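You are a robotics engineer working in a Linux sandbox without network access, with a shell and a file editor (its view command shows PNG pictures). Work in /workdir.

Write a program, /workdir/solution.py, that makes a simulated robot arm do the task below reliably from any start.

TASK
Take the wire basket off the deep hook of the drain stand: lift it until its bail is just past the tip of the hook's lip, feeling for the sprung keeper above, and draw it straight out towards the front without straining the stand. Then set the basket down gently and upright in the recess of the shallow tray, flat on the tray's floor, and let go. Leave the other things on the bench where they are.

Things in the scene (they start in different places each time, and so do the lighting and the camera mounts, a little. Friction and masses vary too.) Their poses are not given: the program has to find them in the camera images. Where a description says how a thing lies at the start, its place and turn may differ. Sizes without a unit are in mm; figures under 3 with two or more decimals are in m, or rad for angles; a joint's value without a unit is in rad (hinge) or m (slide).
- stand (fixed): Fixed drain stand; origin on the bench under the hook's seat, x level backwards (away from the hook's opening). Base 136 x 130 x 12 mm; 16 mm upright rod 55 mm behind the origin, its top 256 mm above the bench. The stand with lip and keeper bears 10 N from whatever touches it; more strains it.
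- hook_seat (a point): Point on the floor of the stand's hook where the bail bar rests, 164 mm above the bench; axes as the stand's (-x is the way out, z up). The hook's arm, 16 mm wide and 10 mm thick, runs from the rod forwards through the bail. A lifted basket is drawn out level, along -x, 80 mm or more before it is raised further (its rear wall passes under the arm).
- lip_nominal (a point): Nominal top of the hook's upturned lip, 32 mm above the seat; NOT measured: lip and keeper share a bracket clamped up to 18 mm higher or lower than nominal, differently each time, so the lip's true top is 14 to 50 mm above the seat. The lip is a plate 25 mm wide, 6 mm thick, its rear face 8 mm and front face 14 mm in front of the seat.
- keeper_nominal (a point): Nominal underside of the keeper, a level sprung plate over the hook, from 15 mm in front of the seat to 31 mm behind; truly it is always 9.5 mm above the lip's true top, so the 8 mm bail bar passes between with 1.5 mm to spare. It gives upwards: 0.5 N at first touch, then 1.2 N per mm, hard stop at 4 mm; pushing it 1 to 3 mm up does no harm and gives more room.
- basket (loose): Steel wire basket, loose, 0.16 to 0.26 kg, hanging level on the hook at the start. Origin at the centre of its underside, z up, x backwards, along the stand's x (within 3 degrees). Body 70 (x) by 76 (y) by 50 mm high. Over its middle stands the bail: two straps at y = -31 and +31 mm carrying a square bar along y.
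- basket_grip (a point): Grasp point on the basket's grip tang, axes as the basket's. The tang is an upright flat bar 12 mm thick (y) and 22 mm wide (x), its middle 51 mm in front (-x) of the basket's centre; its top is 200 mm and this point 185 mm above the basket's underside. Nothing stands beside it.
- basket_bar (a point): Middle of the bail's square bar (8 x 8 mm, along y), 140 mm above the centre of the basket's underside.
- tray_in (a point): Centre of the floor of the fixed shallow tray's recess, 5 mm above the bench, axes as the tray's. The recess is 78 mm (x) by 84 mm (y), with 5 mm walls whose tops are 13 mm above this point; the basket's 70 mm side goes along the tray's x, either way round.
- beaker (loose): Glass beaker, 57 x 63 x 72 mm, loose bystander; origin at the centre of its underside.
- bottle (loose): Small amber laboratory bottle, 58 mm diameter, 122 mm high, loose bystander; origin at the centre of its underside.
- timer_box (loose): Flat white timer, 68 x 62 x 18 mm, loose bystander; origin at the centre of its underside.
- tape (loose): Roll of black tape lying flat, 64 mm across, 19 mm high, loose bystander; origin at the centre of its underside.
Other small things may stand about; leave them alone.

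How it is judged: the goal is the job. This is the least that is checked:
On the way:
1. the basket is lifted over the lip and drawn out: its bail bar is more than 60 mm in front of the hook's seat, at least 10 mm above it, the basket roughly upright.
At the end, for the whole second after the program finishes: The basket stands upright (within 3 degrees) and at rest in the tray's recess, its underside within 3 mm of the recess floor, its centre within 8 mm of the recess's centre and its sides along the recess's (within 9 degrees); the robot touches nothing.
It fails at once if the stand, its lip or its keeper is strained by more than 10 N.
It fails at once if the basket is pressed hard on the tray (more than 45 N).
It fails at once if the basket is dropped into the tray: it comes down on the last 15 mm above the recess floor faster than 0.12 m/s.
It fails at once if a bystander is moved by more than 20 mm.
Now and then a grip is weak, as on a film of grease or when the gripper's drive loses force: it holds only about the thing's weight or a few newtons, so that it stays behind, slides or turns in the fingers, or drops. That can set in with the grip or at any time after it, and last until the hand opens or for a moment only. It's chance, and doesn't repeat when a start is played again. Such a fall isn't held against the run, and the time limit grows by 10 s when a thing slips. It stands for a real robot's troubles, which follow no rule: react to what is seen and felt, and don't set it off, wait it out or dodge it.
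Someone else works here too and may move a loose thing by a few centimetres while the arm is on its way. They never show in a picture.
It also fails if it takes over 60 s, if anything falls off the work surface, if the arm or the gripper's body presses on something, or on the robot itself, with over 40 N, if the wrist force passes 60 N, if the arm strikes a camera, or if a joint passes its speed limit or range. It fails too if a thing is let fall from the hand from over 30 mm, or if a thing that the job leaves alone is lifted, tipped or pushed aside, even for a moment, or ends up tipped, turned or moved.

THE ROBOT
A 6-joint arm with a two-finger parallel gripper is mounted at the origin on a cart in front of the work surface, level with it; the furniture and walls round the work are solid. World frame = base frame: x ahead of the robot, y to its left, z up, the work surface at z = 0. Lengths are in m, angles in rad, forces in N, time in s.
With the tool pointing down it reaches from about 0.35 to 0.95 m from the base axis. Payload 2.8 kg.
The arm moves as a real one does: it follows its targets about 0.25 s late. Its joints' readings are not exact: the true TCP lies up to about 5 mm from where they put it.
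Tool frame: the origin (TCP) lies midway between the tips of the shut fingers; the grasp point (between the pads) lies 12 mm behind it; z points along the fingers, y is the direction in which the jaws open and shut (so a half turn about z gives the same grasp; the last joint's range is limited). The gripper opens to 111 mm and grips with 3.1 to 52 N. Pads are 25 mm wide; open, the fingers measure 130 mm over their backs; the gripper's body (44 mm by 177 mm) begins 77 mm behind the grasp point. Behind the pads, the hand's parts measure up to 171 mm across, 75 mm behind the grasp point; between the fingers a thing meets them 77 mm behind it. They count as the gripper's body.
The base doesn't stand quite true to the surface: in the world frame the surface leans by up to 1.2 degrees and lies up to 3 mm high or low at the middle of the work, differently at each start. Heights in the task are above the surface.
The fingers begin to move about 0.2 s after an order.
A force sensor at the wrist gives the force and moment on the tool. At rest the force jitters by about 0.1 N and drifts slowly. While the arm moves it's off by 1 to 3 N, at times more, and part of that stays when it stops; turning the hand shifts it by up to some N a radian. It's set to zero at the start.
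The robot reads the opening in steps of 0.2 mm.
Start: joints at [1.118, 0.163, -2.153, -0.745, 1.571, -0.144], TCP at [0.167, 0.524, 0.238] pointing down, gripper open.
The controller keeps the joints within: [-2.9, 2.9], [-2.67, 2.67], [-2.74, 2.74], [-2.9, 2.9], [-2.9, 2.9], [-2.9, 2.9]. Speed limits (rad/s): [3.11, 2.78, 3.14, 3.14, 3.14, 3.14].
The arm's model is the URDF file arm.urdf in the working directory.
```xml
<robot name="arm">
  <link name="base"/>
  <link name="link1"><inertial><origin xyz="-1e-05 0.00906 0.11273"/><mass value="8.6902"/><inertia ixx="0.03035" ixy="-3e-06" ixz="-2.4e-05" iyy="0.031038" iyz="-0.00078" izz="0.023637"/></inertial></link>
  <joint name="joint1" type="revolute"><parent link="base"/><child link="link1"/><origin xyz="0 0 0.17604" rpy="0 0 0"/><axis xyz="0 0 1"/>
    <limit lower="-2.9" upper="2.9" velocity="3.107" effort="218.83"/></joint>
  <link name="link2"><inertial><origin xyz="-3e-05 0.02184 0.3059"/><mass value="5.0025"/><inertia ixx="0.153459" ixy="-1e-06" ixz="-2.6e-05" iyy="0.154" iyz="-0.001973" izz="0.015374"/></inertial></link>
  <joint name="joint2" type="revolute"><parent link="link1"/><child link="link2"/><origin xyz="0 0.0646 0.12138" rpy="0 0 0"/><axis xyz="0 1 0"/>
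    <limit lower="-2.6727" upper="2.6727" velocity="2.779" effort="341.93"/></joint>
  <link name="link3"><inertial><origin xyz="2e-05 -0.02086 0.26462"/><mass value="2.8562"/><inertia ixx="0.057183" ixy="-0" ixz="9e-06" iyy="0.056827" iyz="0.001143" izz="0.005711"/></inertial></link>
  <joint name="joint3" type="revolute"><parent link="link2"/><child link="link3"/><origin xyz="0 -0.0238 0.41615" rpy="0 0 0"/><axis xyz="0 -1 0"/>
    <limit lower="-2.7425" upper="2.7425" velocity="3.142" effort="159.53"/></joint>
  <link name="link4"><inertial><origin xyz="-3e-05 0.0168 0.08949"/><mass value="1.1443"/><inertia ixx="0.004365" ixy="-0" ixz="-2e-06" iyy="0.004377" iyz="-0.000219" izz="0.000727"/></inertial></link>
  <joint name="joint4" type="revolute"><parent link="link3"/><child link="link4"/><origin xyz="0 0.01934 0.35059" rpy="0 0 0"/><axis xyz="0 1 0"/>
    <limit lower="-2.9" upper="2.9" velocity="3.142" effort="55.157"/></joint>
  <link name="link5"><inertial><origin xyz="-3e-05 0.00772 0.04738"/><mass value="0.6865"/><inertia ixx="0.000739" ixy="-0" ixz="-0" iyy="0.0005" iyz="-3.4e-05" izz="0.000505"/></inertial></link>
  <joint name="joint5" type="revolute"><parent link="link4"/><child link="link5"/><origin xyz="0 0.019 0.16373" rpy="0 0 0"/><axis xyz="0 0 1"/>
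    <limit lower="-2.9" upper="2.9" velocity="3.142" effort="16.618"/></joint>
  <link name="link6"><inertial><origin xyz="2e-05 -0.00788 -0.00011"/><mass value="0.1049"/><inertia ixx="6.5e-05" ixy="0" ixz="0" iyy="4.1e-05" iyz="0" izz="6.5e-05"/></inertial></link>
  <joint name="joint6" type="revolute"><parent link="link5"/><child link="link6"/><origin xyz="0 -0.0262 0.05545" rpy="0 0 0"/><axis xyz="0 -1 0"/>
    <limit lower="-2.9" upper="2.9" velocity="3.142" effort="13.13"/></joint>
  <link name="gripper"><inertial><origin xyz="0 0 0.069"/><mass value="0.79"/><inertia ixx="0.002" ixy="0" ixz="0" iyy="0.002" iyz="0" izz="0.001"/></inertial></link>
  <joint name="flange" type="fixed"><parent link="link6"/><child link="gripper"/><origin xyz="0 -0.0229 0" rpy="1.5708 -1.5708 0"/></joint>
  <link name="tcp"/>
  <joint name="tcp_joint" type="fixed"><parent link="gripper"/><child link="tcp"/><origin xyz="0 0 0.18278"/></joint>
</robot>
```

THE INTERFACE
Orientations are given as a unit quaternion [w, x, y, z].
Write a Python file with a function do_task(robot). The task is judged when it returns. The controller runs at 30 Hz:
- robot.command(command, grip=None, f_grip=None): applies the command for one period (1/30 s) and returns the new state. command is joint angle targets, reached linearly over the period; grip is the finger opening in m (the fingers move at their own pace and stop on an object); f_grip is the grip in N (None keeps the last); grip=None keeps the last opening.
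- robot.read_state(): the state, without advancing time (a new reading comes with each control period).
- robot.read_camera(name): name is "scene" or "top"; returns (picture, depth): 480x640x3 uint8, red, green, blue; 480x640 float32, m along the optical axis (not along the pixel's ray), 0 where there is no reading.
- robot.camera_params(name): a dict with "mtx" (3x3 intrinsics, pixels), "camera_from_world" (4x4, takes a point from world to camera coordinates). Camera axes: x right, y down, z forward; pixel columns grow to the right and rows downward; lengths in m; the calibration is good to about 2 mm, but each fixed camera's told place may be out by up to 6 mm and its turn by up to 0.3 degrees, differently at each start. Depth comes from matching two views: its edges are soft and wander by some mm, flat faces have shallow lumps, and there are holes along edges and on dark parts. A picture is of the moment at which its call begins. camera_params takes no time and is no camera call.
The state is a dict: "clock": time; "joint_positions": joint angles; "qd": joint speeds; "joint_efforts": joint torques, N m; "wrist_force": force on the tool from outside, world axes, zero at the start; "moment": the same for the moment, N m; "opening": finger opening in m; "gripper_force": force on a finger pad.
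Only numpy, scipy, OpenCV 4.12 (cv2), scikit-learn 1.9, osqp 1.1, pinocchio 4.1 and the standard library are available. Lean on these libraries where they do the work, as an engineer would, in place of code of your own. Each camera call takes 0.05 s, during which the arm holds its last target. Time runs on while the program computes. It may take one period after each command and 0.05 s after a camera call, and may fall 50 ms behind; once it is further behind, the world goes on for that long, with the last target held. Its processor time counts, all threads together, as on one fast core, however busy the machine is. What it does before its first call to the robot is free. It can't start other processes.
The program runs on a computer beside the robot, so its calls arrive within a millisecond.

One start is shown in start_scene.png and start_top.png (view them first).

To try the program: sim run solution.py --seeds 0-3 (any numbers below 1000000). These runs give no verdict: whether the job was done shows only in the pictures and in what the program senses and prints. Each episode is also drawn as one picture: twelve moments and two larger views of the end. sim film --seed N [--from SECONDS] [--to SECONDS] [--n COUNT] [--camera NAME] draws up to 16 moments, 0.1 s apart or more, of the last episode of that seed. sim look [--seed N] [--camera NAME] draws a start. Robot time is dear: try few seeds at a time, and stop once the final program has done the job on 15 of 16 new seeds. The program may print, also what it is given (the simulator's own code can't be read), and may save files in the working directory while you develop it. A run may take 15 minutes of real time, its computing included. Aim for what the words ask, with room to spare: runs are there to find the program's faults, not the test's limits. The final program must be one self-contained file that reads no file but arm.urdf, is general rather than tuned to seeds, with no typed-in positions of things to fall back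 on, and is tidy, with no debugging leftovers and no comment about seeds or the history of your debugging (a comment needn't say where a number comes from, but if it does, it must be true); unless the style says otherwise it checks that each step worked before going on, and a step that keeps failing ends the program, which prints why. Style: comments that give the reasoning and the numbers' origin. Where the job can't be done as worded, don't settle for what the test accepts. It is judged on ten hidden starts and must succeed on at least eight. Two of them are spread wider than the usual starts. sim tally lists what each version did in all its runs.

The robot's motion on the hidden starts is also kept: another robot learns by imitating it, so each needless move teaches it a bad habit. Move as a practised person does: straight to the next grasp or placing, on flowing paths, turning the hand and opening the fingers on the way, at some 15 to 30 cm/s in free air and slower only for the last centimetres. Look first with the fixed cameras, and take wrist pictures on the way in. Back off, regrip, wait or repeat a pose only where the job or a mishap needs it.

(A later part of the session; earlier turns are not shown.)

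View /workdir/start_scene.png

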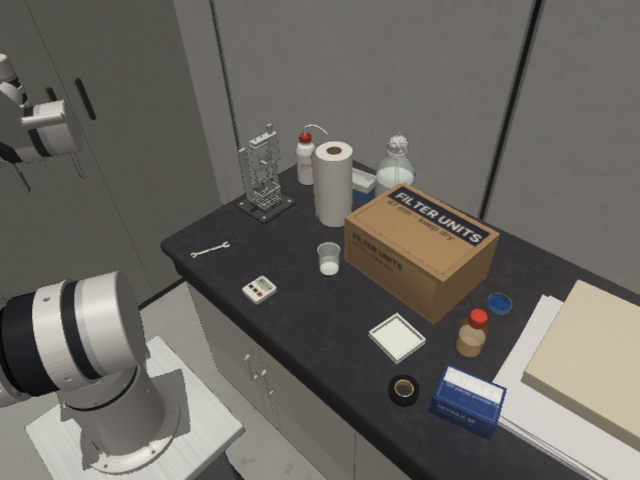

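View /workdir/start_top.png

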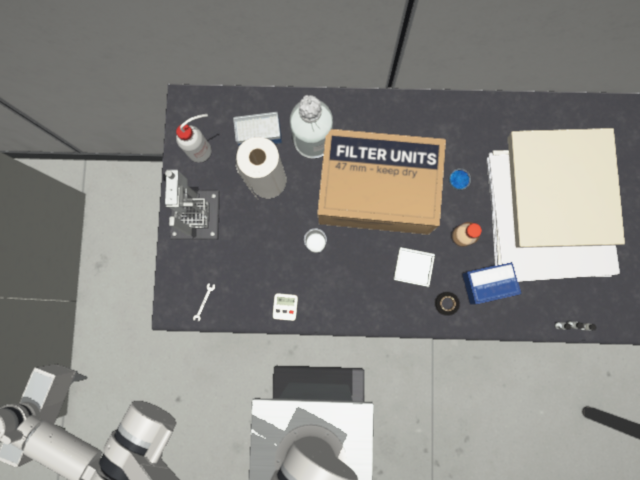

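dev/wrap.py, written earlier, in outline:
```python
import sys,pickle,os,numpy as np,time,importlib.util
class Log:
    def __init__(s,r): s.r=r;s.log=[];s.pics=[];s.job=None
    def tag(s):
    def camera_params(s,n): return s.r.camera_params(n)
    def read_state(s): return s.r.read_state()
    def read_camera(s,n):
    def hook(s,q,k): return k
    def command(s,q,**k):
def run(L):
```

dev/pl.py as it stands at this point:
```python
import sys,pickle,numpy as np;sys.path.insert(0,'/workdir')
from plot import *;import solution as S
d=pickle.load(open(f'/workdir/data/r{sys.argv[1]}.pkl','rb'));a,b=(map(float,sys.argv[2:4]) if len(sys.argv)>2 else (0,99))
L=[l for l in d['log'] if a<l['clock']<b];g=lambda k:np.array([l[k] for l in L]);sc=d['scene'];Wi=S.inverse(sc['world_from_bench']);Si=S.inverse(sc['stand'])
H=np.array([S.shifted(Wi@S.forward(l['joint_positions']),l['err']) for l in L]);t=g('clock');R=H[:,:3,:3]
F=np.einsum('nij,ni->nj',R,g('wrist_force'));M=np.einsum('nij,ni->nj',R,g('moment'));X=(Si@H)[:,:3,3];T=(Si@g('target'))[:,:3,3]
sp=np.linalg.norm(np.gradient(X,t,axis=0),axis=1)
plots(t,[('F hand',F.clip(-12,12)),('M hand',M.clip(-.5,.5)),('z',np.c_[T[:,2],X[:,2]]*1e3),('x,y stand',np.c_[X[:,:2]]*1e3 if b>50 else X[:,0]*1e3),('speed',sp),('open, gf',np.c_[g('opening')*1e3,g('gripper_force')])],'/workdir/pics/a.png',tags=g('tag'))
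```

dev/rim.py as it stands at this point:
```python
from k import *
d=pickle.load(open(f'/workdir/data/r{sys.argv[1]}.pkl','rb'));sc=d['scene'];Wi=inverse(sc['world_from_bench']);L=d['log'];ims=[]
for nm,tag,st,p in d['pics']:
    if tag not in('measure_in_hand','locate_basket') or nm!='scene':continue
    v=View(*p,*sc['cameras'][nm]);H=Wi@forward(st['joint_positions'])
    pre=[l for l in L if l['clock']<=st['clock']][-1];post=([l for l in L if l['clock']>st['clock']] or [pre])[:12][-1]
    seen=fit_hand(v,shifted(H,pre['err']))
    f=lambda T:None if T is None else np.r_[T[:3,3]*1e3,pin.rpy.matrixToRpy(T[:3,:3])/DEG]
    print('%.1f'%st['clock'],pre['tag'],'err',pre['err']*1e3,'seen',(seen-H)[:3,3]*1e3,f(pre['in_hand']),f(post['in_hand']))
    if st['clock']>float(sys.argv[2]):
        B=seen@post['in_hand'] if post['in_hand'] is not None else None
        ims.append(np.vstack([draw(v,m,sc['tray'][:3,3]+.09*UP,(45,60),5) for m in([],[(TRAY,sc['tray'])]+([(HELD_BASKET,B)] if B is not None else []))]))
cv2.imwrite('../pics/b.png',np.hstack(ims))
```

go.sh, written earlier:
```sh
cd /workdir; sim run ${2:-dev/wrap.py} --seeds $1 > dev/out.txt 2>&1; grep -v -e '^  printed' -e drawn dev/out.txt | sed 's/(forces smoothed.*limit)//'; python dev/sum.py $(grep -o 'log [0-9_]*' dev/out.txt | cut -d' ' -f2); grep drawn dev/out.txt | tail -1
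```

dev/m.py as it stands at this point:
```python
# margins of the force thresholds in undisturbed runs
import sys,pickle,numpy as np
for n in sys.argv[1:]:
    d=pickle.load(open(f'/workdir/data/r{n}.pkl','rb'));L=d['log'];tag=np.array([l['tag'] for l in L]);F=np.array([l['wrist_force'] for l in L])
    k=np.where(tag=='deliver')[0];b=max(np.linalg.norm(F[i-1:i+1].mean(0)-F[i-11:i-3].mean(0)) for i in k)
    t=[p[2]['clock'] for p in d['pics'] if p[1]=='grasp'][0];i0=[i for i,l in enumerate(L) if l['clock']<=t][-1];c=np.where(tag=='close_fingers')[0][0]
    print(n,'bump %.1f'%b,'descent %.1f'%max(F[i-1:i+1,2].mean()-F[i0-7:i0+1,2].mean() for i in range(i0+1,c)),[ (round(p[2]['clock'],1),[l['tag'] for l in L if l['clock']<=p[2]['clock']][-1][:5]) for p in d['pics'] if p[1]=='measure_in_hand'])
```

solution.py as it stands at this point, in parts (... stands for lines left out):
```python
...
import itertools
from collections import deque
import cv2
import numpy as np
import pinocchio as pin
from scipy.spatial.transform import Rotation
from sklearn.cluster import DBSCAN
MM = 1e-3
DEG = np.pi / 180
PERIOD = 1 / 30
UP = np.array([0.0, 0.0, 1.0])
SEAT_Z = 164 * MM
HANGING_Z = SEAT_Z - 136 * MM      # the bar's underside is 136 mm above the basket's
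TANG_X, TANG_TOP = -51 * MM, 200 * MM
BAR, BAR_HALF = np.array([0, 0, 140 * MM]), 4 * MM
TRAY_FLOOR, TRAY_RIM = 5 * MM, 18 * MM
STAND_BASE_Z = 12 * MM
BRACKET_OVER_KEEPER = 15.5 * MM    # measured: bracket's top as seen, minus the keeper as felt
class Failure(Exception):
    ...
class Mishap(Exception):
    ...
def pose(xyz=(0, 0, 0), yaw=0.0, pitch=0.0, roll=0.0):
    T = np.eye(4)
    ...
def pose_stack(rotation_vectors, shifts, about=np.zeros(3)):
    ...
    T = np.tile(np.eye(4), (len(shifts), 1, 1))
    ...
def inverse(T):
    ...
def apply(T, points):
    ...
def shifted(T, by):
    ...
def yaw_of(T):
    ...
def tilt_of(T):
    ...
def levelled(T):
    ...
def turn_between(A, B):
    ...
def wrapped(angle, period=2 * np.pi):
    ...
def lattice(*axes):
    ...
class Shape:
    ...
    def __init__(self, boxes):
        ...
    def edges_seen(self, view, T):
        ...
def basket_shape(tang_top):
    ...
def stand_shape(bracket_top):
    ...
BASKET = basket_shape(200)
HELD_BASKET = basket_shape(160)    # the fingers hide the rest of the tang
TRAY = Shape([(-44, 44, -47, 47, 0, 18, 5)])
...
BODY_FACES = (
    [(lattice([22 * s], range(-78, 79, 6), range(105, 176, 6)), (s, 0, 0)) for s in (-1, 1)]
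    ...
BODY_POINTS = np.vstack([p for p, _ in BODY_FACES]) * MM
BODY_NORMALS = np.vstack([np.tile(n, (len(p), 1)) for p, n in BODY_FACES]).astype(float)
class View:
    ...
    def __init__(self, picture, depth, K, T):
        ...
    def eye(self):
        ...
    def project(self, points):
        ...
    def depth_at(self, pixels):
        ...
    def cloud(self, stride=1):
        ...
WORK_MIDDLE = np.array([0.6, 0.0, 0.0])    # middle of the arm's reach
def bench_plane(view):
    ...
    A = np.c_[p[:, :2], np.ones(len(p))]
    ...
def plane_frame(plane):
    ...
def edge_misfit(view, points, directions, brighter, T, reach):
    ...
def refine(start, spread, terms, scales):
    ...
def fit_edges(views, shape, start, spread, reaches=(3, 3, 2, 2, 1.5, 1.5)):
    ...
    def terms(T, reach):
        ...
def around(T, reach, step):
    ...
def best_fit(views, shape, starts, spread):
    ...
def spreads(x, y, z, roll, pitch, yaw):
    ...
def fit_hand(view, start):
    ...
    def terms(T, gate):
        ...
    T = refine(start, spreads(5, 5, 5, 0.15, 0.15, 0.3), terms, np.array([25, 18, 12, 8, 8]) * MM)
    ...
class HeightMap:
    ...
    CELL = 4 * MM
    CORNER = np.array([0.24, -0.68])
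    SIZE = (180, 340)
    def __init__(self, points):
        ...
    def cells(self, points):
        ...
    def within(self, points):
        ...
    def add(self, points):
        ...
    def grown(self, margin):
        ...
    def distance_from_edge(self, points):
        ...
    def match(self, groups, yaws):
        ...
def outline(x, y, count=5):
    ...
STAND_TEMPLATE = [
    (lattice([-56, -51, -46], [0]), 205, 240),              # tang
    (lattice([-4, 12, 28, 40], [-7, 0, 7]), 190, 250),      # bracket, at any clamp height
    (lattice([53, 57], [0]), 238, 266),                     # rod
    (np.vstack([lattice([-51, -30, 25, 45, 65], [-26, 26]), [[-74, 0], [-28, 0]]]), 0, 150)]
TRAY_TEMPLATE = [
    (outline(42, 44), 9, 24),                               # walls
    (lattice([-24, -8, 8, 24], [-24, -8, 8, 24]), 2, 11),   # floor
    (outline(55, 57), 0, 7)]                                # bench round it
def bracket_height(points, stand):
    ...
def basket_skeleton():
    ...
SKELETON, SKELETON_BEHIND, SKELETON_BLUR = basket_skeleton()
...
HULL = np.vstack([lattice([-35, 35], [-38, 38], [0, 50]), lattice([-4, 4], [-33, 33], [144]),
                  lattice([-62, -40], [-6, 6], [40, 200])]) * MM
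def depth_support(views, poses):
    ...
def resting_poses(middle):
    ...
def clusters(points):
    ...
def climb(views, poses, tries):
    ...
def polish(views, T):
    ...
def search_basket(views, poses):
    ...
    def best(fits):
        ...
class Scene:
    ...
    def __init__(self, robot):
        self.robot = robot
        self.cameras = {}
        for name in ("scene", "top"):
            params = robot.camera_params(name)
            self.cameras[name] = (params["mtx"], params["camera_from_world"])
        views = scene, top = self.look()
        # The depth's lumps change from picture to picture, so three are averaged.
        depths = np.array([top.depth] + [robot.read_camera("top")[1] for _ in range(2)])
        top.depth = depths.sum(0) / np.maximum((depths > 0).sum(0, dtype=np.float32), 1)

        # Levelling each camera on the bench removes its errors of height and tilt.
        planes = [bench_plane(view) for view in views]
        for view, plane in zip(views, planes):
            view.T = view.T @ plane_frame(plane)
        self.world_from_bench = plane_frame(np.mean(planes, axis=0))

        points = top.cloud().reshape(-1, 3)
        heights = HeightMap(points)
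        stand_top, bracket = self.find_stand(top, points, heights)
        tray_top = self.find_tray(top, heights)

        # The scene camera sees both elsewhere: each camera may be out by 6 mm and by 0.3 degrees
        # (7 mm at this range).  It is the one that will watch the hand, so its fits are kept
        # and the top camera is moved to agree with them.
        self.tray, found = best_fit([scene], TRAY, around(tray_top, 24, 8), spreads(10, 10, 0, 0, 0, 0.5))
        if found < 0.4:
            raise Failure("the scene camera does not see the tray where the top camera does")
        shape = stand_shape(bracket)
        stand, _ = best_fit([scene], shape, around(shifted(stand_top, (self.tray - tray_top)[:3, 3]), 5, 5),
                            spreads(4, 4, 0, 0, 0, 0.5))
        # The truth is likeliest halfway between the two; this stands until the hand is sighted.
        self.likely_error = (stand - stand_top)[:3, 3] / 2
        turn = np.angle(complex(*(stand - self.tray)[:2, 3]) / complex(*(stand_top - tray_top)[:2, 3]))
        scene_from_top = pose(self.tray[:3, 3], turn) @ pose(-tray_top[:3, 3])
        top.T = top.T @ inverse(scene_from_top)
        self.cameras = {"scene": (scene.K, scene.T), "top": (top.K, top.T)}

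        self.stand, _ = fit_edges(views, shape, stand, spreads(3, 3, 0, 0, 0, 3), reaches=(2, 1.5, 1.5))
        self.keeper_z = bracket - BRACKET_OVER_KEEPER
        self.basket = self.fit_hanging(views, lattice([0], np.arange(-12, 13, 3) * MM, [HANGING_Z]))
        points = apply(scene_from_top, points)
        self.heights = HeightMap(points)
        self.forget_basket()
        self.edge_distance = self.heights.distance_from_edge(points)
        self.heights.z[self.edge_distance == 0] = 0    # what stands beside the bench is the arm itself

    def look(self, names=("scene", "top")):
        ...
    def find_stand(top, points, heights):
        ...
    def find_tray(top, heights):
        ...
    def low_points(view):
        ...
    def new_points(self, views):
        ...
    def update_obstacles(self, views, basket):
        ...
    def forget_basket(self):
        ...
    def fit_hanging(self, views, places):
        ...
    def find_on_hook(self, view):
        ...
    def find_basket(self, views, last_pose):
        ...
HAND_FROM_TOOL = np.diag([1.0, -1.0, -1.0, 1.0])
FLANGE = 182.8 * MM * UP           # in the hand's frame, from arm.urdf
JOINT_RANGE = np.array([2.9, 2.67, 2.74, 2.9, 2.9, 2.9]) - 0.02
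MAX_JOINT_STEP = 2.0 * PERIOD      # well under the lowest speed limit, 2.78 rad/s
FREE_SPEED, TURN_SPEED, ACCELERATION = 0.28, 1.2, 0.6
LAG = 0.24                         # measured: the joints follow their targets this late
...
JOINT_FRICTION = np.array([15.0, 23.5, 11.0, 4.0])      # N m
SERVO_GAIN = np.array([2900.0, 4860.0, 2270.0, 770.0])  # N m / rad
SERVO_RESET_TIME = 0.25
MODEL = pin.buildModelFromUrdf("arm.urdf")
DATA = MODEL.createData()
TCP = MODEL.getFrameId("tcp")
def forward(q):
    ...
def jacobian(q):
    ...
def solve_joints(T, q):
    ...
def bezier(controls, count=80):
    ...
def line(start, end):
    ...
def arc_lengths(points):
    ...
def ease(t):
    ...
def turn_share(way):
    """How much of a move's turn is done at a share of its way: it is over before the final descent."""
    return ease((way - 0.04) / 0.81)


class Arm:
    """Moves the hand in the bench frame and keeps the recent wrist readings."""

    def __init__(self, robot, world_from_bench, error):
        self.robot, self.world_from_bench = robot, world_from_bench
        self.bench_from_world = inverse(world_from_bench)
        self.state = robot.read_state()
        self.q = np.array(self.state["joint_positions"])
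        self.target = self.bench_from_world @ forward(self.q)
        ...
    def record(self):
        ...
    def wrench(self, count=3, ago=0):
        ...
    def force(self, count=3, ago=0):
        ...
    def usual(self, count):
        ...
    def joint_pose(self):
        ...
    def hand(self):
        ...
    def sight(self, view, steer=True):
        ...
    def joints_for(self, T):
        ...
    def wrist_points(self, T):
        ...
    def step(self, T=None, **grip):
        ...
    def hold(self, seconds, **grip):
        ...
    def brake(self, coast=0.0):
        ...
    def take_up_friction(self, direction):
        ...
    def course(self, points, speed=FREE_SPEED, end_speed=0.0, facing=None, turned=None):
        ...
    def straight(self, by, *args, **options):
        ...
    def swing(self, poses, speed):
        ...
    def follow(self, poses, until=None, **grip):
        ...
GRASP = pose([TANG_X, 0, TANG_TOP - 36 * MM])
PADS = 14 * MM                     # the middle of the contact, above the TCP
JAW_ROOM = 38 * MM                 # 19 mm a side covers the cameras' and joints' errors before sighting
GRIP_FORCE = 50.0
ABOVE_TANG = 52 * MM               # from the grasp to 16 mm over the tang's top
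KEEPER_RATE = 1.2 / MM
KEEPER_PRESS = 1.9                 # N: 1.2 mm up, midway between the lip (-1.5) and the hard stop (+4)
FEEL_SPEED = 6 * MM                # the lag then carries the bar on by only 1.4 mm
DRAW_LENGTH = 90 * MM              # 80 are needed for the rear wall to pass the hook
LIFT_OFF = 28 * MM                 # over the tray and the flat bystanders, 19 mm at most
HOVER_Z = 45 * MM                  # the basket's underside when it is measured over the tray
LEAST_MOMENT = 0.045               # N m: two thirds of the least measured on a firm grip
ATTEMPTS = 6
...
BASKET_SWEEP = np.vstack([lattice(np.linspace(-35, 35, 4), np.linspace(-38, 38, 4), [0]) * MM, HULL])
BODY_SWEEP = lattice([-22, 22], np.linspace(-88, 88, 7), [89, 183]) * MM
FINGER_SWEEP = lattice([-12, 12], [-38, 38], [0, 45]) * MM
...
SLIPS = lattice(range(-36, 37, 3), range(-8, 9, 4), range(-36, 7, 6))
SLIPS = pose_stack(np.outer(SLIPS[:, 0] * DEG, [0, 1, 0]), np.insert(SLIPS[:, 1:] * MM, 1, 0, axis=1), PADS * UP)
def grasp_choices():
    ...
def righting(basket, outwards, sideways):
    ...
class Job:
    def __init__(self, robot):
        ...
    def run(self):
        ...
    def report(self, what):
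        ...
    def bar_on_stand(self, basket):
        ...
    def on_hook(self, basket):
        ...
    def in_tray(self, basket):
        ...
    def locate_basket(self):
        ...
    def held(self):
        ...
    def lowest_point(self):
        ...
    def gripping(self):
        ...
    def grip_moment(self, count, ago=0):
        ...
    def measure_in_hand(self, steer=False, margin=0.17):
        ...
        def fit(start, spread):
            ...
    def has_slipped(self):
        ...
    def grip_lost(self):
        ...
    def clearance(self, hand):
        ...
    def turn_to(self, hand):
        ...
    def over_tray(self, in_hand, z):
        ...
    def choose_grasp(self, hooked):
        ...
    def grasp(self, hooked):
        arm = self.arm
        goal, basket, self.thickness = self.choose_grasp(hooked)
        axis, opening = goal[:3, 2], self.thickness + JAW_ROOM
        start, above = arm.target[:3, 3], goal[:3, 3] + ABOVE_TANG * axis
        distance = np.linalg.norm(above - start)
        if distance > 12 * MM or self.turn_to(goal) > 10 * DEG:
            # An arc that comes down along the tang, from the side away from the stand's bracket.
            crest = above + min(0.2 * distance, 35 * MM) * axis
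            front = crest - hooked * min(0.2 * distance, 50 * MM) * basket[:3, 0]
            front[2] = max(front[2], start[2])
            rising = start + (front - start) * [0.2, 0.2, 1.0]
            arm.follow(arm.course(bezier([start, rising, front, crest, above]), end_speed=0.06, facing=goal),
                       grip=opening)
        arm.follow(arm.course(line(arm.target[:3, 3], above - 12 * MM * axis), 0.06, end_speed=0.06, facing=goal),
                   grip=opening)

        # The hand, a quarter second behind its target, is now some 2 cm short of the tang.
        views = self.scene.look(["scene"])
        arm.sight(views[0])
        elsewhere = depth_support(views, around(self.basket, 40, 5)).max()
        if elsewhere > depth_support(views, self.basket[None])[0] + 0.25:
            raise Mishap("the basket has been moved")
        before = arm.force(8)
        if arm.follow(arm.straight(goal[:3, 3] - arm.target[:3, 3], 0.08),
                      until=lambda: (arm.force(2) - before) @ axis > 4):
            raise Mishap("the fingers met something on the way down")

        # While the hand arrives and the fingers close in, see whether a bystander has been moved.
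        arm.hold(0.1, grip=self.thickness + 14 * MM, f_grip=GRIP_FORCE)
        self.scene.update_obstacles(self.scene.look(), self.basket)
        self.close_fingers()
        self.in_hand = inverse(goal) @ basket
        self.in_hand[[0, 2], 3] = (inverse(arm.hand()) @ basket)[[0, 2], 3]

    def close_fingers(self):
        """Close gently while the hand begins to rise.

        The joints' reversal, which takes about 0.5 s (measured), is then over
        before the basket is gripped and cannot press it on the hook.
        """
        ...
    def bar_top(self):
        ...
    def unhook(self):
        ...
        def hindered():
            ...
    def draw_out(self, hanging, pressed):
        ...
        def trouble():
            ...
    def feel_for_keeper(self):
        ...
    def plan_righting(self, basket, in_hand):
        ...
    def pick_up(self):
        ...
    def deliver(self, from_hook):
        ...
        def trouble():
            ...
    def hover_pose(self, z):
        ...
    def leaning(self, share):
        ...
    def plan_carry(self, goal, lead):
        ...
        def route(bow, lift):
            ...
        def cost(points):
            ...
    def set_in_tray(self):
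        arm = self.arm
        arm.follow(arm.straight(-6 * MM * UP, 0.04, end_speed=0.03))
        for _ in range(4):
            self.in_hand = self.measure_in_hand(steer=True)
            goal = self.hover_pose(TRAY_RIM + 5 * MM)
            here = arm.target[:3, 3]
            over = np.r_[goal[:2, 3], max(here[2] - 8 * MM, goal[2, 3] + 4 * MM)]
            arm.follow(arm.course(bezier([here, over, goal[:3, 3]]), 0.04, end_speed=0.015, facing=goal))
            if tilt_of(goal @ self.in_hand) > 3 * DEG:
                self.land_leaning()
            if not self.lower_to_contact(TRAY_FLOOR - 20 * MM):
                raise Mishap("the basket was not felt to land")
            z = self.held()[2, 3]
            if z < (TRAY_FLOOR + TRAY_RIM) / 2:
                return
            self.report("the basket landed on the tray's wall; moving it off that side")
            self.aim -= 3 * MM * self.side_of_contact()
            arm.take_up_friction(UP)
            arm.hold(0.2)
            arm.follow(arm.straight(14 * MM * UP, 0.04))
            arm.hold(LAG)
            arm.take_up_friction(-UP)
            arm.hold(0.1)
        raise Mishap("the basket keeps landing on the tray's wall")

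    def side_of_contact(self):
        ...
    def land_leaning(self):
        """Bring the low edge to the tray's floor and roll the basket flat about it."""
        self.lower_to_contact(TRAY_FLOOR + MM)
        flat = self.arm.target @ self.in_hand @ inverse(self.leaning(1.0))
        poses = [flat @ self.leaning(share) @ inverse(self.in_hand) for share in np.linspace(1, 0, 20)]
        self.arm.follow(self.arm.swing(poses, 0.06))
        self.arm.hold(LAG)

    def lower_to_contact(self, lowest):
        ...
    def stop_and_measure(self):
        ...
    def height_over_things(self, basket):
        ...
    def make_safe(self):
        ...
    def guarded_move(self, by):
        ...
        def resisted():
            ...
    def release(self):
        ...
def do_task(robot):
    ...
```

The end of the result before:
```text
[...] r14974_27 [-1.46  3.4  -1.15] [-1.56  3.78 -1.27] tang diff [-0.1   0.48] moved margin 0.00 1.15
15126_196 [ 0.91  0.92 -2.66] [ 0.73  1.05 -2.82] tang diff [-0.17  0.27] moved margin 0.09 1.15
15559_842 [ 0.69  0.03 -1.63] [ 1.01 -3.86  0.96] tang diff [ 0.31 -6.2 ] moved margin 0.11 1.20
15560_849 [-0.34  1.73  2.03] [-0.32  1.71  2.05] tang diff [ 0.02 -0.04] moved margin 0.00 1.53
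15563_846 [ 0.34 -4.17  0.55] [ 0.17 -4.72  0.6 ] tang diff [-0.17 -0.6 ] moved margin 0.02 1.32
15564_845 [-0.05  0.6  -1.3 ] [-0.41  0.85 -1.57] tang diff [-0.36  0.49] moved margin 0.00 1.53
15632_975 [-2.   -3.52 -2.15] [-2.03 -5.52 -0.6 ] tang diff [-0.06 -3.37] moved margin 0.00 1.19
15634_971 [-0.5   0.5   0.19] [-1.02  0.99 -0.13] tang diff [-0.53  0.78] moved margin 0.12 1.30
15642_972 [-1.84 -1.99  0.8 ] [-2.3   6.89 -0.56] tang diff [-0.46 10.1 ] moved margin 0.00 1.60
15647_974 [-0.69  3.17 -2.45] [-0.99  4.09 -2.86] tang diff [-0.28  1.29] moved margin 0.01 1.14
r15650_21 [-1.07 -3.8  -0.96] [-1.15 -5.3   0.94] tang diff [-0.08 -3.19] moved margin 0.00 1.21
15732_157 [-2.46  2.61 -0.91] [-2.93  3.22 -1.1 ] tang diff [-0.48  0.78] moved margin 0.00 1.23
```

```bash
cd /workdir && rm -f data/r15683_12.pkl; cat > dev/back.py <<'E'
# development: leave the basket back against the rod, then force a hang-back from the keeper
import sys;sys.path.insert(0,'/workdir/dev')
import wrap,numpy as np
S=wrap.S;un,dr=S.Job.unhook,S.Job.draw_out;n=[0,0]
def unhook(self):
    n[0]+=1
    if n[0]>1:
        print('behind %.1f'%(self.bar_on_stand(self.held())[0]*1e3));return un(self)
    a=self.arm;a.follow(a.straight(.012*S.UP,.03));a.hold(.3);self.guarded_move(.014*self.scene.stand[:3,0]);raise S.Mishap('forced: against the rod')
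def draw_out(self,*k):
    n[1]+=1
    if n[1]==1: raise S.Mishap('forced: hang back')
    return dr(self,*k)
S.Job.unhook,S.Job.draw_out=unhook,draw_out
def do_task(robot): wrap.do_task(robot)
E
bash dev/go.sh 214,213 dev/back.py; cd dev; python pl.py $(grep -o 'log [0-9_]*' out.txt | head -1| cut -d' ' -f2) 3.5 30;  cp ../pics/a.png ../pics/c.png; python pl.py $(grep -o 'log [0-9_]*' out.txt | tail -1| cut -d' ' -f2) 3.5 30
```

View /workdir/pics/c.png

View /workdir/pics/a.png

```text
seed 214: ran (31.81 s, 0.46 s of it while the program computed)
  peaks : {'wrist_N': 13.06, 'joint_speed': 0.21}
    6.9 s: forced: against the rod
    behind 12.0
    14.5 s: forced: hang back
    behind 10.2
    The basket stands in the tray.
    final (mm) [-0.1 -0.6  1. ] tilt 0.3 yaw -0.6 | stand [0.52 0.17] 20 keeper 203 tray [ 0.5  -0.07] 14
    log 15920_367
seed 213: ran (30.49 s, 0.41 s of it while the program computed)
  peaks : {'wrist_N': 14.71, 'joint_speed': 0.24}
    6.8 s: forced: against the rod
    behind 11.3
    13.9 s: forced: hang back
    behind 9.8
    The basket stands in the tray.
    final (mm) [-0.8  0.4  4.9] tilt 0.4 yaw -1.2 | stand [0.58 0.3 ] 2 keeper 198 tray [ 0.49 -0.04] -15
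    log 15921_366
2 run
15920_367 early slip
15921_366 early slip
seed 214 drawn, picture: /workdir/pics/film_79_214.png
```

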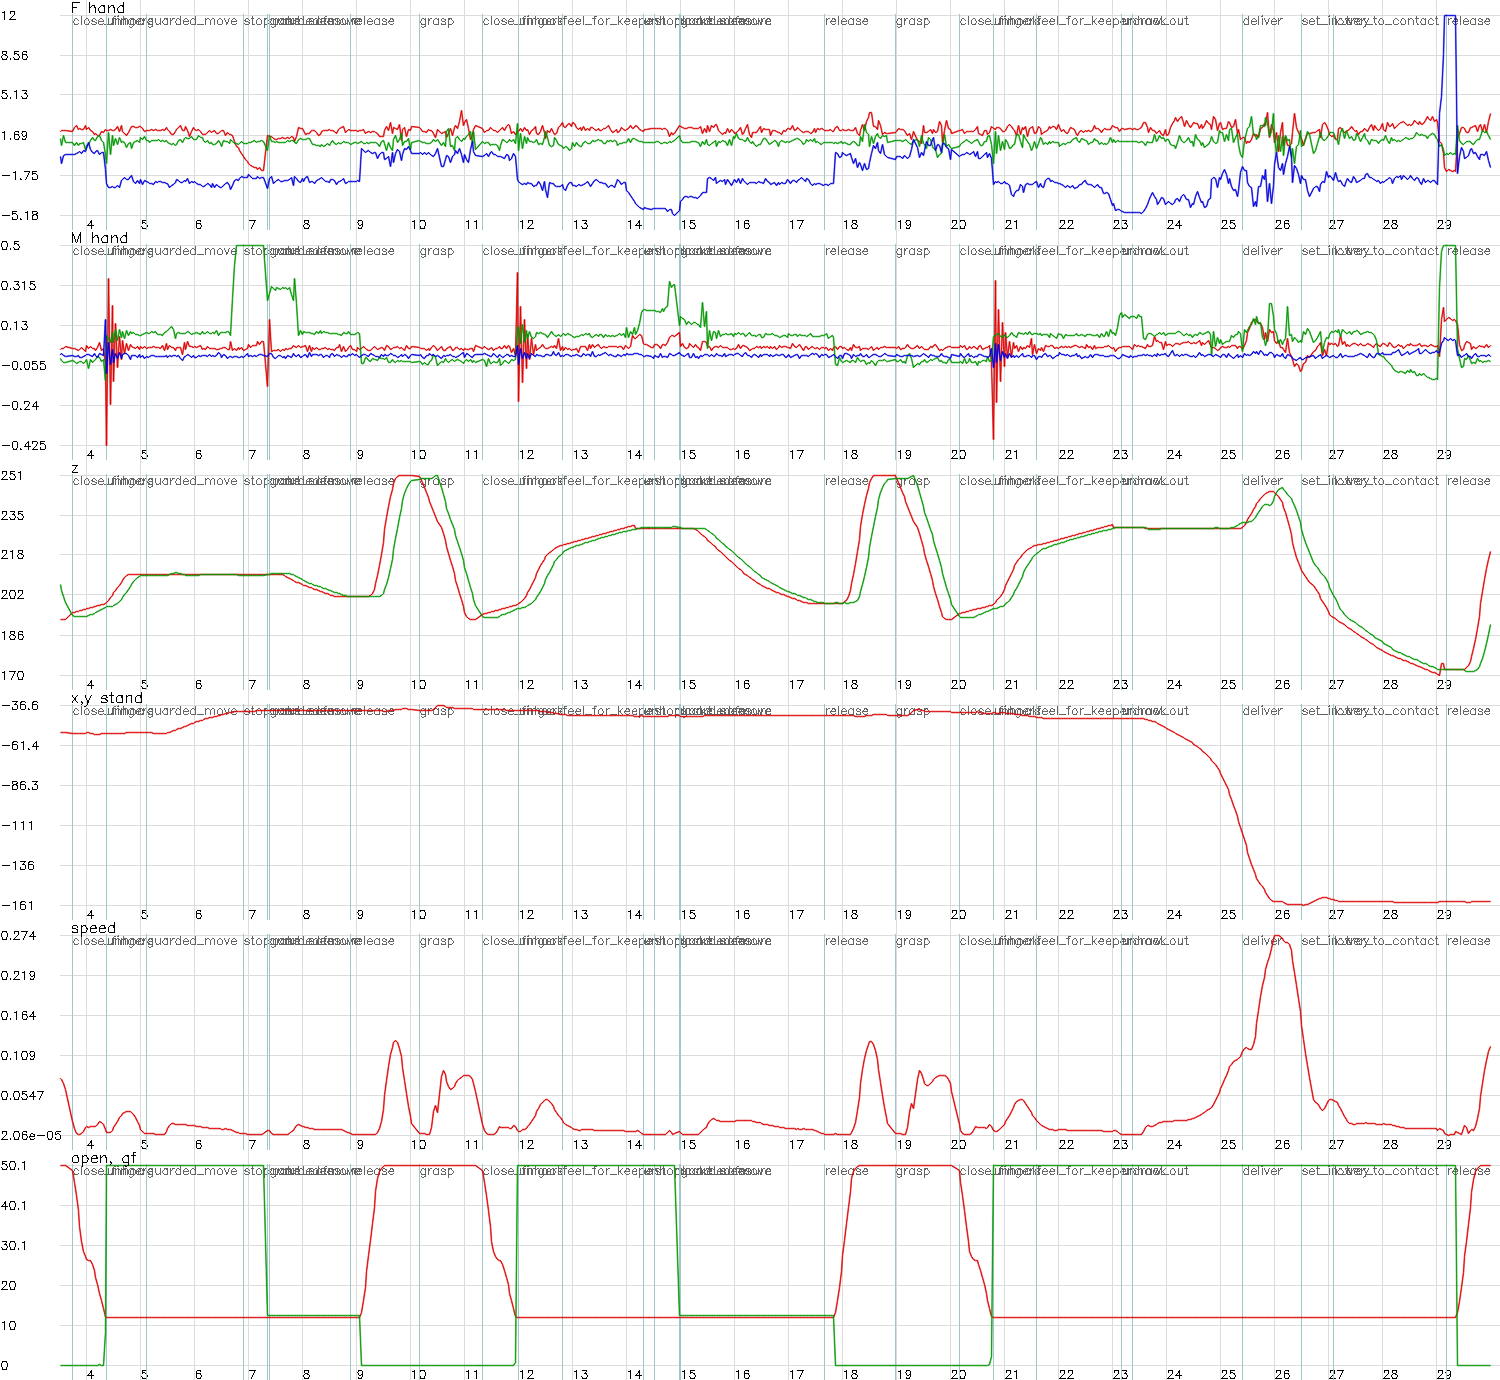

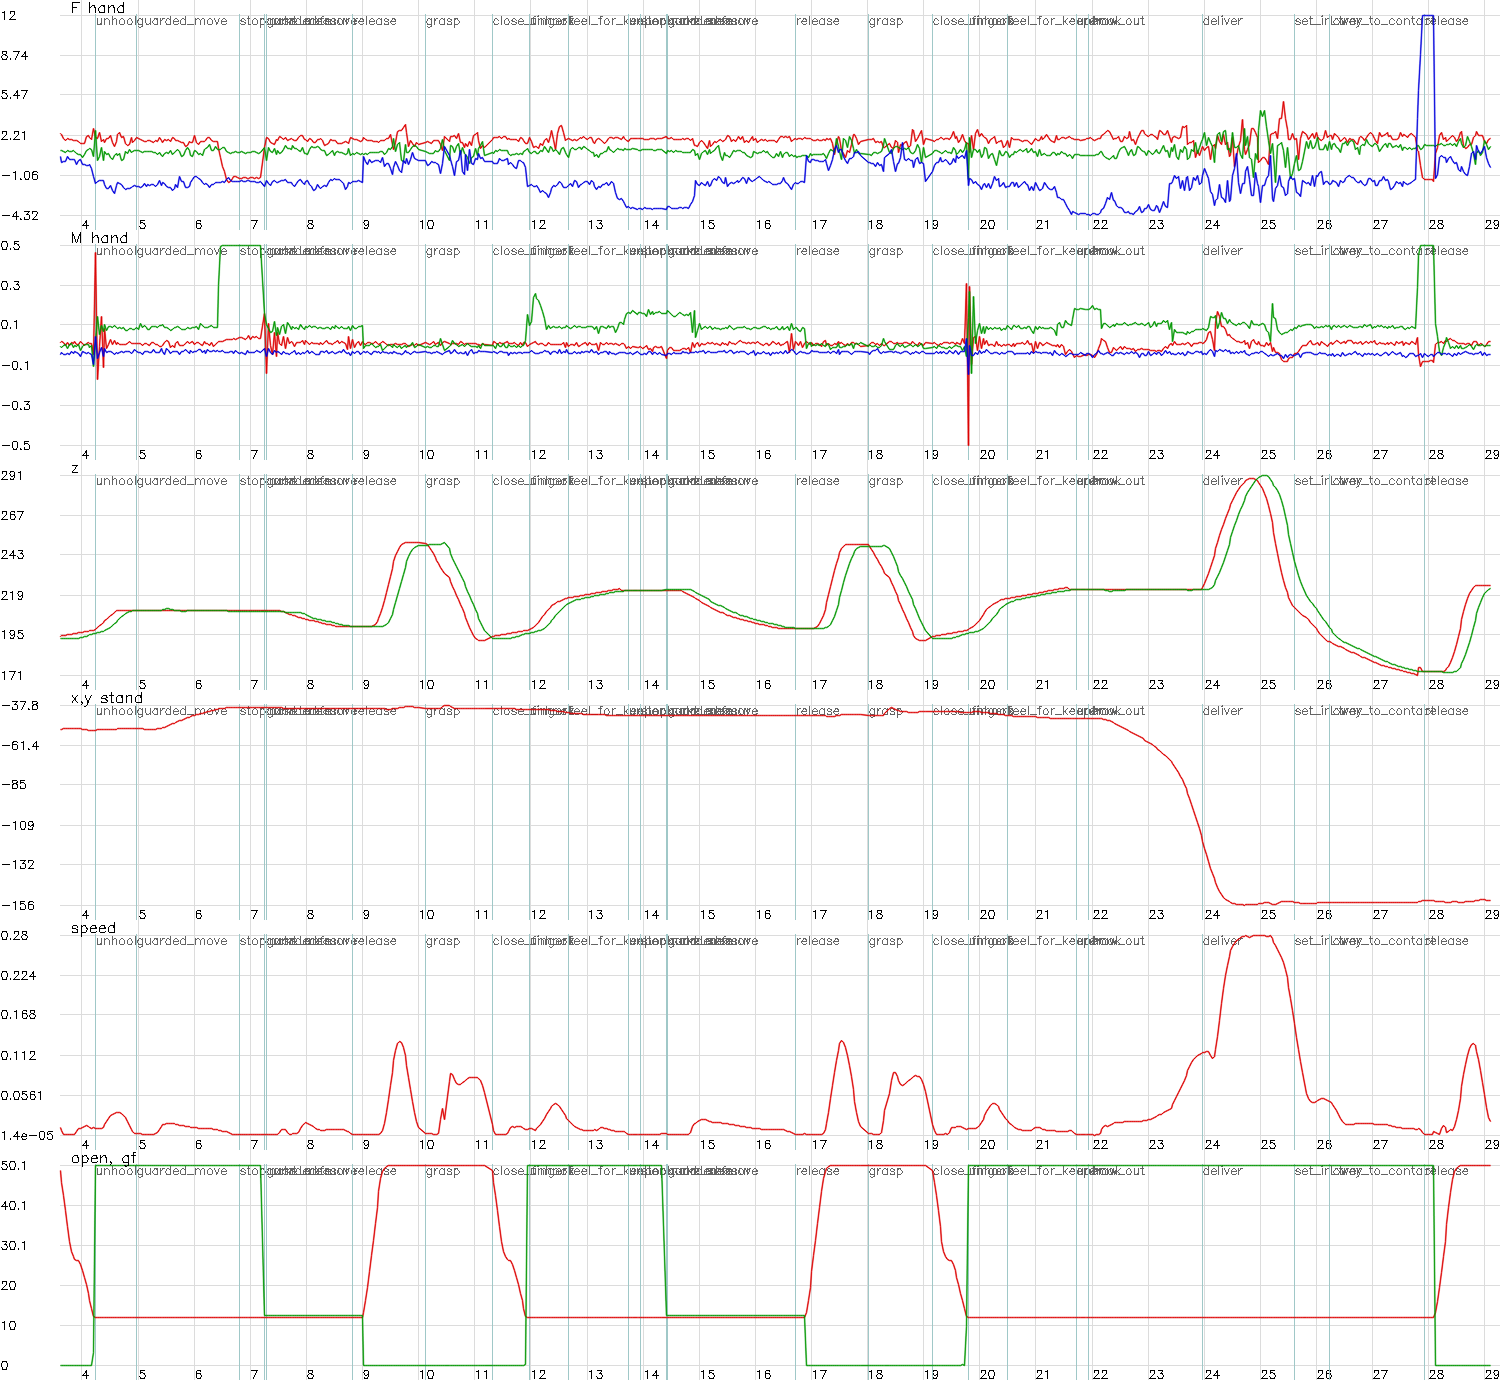

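```bash
cd /workdir && awk 'length>119' solution.py; md5sum solution.py; cat > dev/st.py <<'E'
# wrist load near the stand over all attempts (relative to the empty hand), and landing speed
import sys,pickle,re,numpy as np;sys.path.insert(0,'/workdir')
import solution as S
for n in re.findall(r'log ([0-9_]+)',open('/workdir/dev/out.txt').read()):
    d=pickle.load(open(f'/workdir/data/r{n}.pkl','rb'));L=d['log'];sc=d['scene'];Wi=S.inverse(sc['world_from_bench'])
    tag=np.array([l['tag'] for l in L]);F=np.array([l['wrist_force'] for l in L]);t=np.array([l['clock'] for l in L]);H=np.array([(Wi@S.forward(l['joint_positions']))[:3,3] for l in L])
    c=np.where(tag=='close_fingers')[0][0];E=F[c:c+8].mean(0);D=F-E
    near=(np.linalg.norm(H[:,:2]-sc['stand'][:2,3],axis=1)<.1)&(np.arange(len(L))>=c)
    k=np.where(tag=='lower_to_contact')[0];v=-np.gradient(H[:,2],t)
    print(n,'near stand: level %.1f, vertical %.1f..%.1f'%(np.linalg.norm(D[near,:2],axis=1).max(),D[near,2].min(),D[near,2].max()),'| descent max %.0f mm/s'%(1e3*v[k[8:]].max() if len(k)>8 else 0))
E
bash dev/go.sh 300-305; python dev/st.py
```

```text
067ae19e8b83fa88565a4064cb8ecd75  solution.py
seed 300: ran (21.2 s, 0.4 s of it while the program computed)
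  peaks : {'wrist_N': 19.27, 'joint_speed': 0.39}
    15.4 s: the basket landed on the tray's wall; moving it off that side
    The basket stands in the tray.
    final (mm) [ 0.6 -0.4  4.8] tilt 0.3 yaw 0.1 | stand [0.53 0.11] -3 keeper 207 tray [ 0.45 -0.18] 13
    log 15981_465
seed 301: ran (14.38 s, 0.35 s of it while the program computed)
  peaks : {'wrist_N': 8.97, 'joint_speed': 0.22}
    The basket stands in the tray.
    final (mm) [ 1.1 -0.9  3.4] tilt 0.2 yaw -0.7 | stand [0.58 0.1 ] 21 keeper 189 tray [ 0.44 -0.1 ] 17
    log 15970_464
seed 302: ran (15.42 s, 0.38 s of it while the program computed)
  peaks : {'wrist_N': 13.39, 'joint_speed': 0.24}
    The basket stands in the tray.
    final (mm) [-1.3  1.   4.4] tilt 0.1 yaw -0.9 | stand [0.61 0.28] 8 keeper 219 tray [ 0.41 -0.15] -15
    log 15969_466
seed 303: ran (14.81 s, 0.38 s of it while the program computed)
  peaks : {'wrist_N': 12.95, 'joint_speed': 0.31}
    The basket stands in the tray.
    final (mm) [ 0.7 -1.2  3.8] tilt 0.1 yaw -0.5 | stand [0.59 0.26] -2 keeper 195 tray [ 0.48 -0.1 ] 14
    log 15989_471
seed 304: ran (15.52 s, 0.36 s of it while the program computed)
  peaks : {'wrist_N': 11.35, 'joint_speed': 0.22}
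    The basket stands in the tray.
    final (mm) [-1.1  0.3  3. ] tilt 0.1 yaw -0.4 | stand [0.56 0.16] 10 keeper 199 tray [ 0.43 -0.28] -13
    log 15988_506
seed 305: ran (15.07 s, 0.34 s of it while the program computed)
  peaks : {'wrist_N': 12.49, 'joint_speed': 0.21}
    The basket stands in the tray.
    final (mm) [-1.4  0.9  5. ] tilt 0.6 yaw -0.7 | stand [0.63 0.31] 8 keeper 191 tray [ 0.46 -0.19] -16
    log 15993_510
6 run
15981_465 close: up push 0.4 side 2.6 | keeper+draw: down 1.9 side 1.7 | land 21.5 T 19.8 pics 12
15970_464 close: up push 0.3 side 1.0 | keeper+draw: down 2.7 side 1.5 | land 11.1 T 13.0 pics 10
15969_466 close: up push 0.4 side 2.7 | keeper+draw: down 2.8 side 1.2 | land 15.6 T 14.1 pics 10
15989_471 close: up push 0.6 side 3.1 | keeper+draw: down 2.0 side 1.1 | land 15.2 T 13.5 pics 10
15988_506 close: up push 0.3 side 1.3 | keeper+draw: down 2.3 side 1.4 | land 13.2 T 14.2 pics 10
15993_510 close: up push 0.5 side 1.1 | keeper+draw: down 2.0 side 1.4 | land 15.3 T 13.7 pics 10
seed 305 drawn, picture: /workdir/pics/film_85_305.png
15981_465 near stand: level 2.6, vertical -4.6..0.5 | descent max 29 mm/s
15970_464 near stand: level 2.4, vertical -4.8..0.4 | descent max 19 mm/s
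15969_466 near stand: level 2.8, vertical -5.3..0.3 | descent max 16 mm/s
15989_471 near stand: level 3.1, vertical -4.0..0.8 | descent max 17 mm/s
15988_506 near stand: level 1.5, vertical -4.5..0.3 | descent max 19 mm/s
15993_510 near stand: level 1.4, vertical -4.7..0.7 | descent max 17 mm/s
```

```bash
cd /workdir/dev && python rim.py 15981_465 8; python pl.py 15981_465 3.5 21
```

View /workdir/pics/a.png

View /workdir/pics/b.png

```text
6.7 unhook err [-1.85 -4.69 -0.41] seen [-2.02 -4.3  -0.3 ] [  51.12    0.   -168.73    0.      0.      0.  ] [  51.12    0.   -168.73    0.      0.      0.  ]
7.8 draw_out err [-1.85 -4.69 -0.41] seen [-1.57 -3.39 -0.47] [  51.12    0.   -168.73    0.      0.      0.  ] [  51.12    0.   -168.73    0.      0.      0.  ]
10.1 set_in_tray err [-1.85 -4.69 -0.41] seen [-2.17 -3.59  0.67] [  51.12    0.   -168.73    0.      0.      0.  ] [ -13.75   -0.75 -179.73    0.13   19.24   -0.04]
16.4 set_in_tray err [-2.17 -3.59  0.67] seen [-2.13 -2.52  0.62] [ -13.75   -0.75 -179.73    0.13   19.24   -0.04] [ -17.5     1.29 -180.45   -0.07   18.92   -0.15]
19.8 release err [-2.13 -2.52  0.62] seen [-2.22 -2.85  0.76] None None
```

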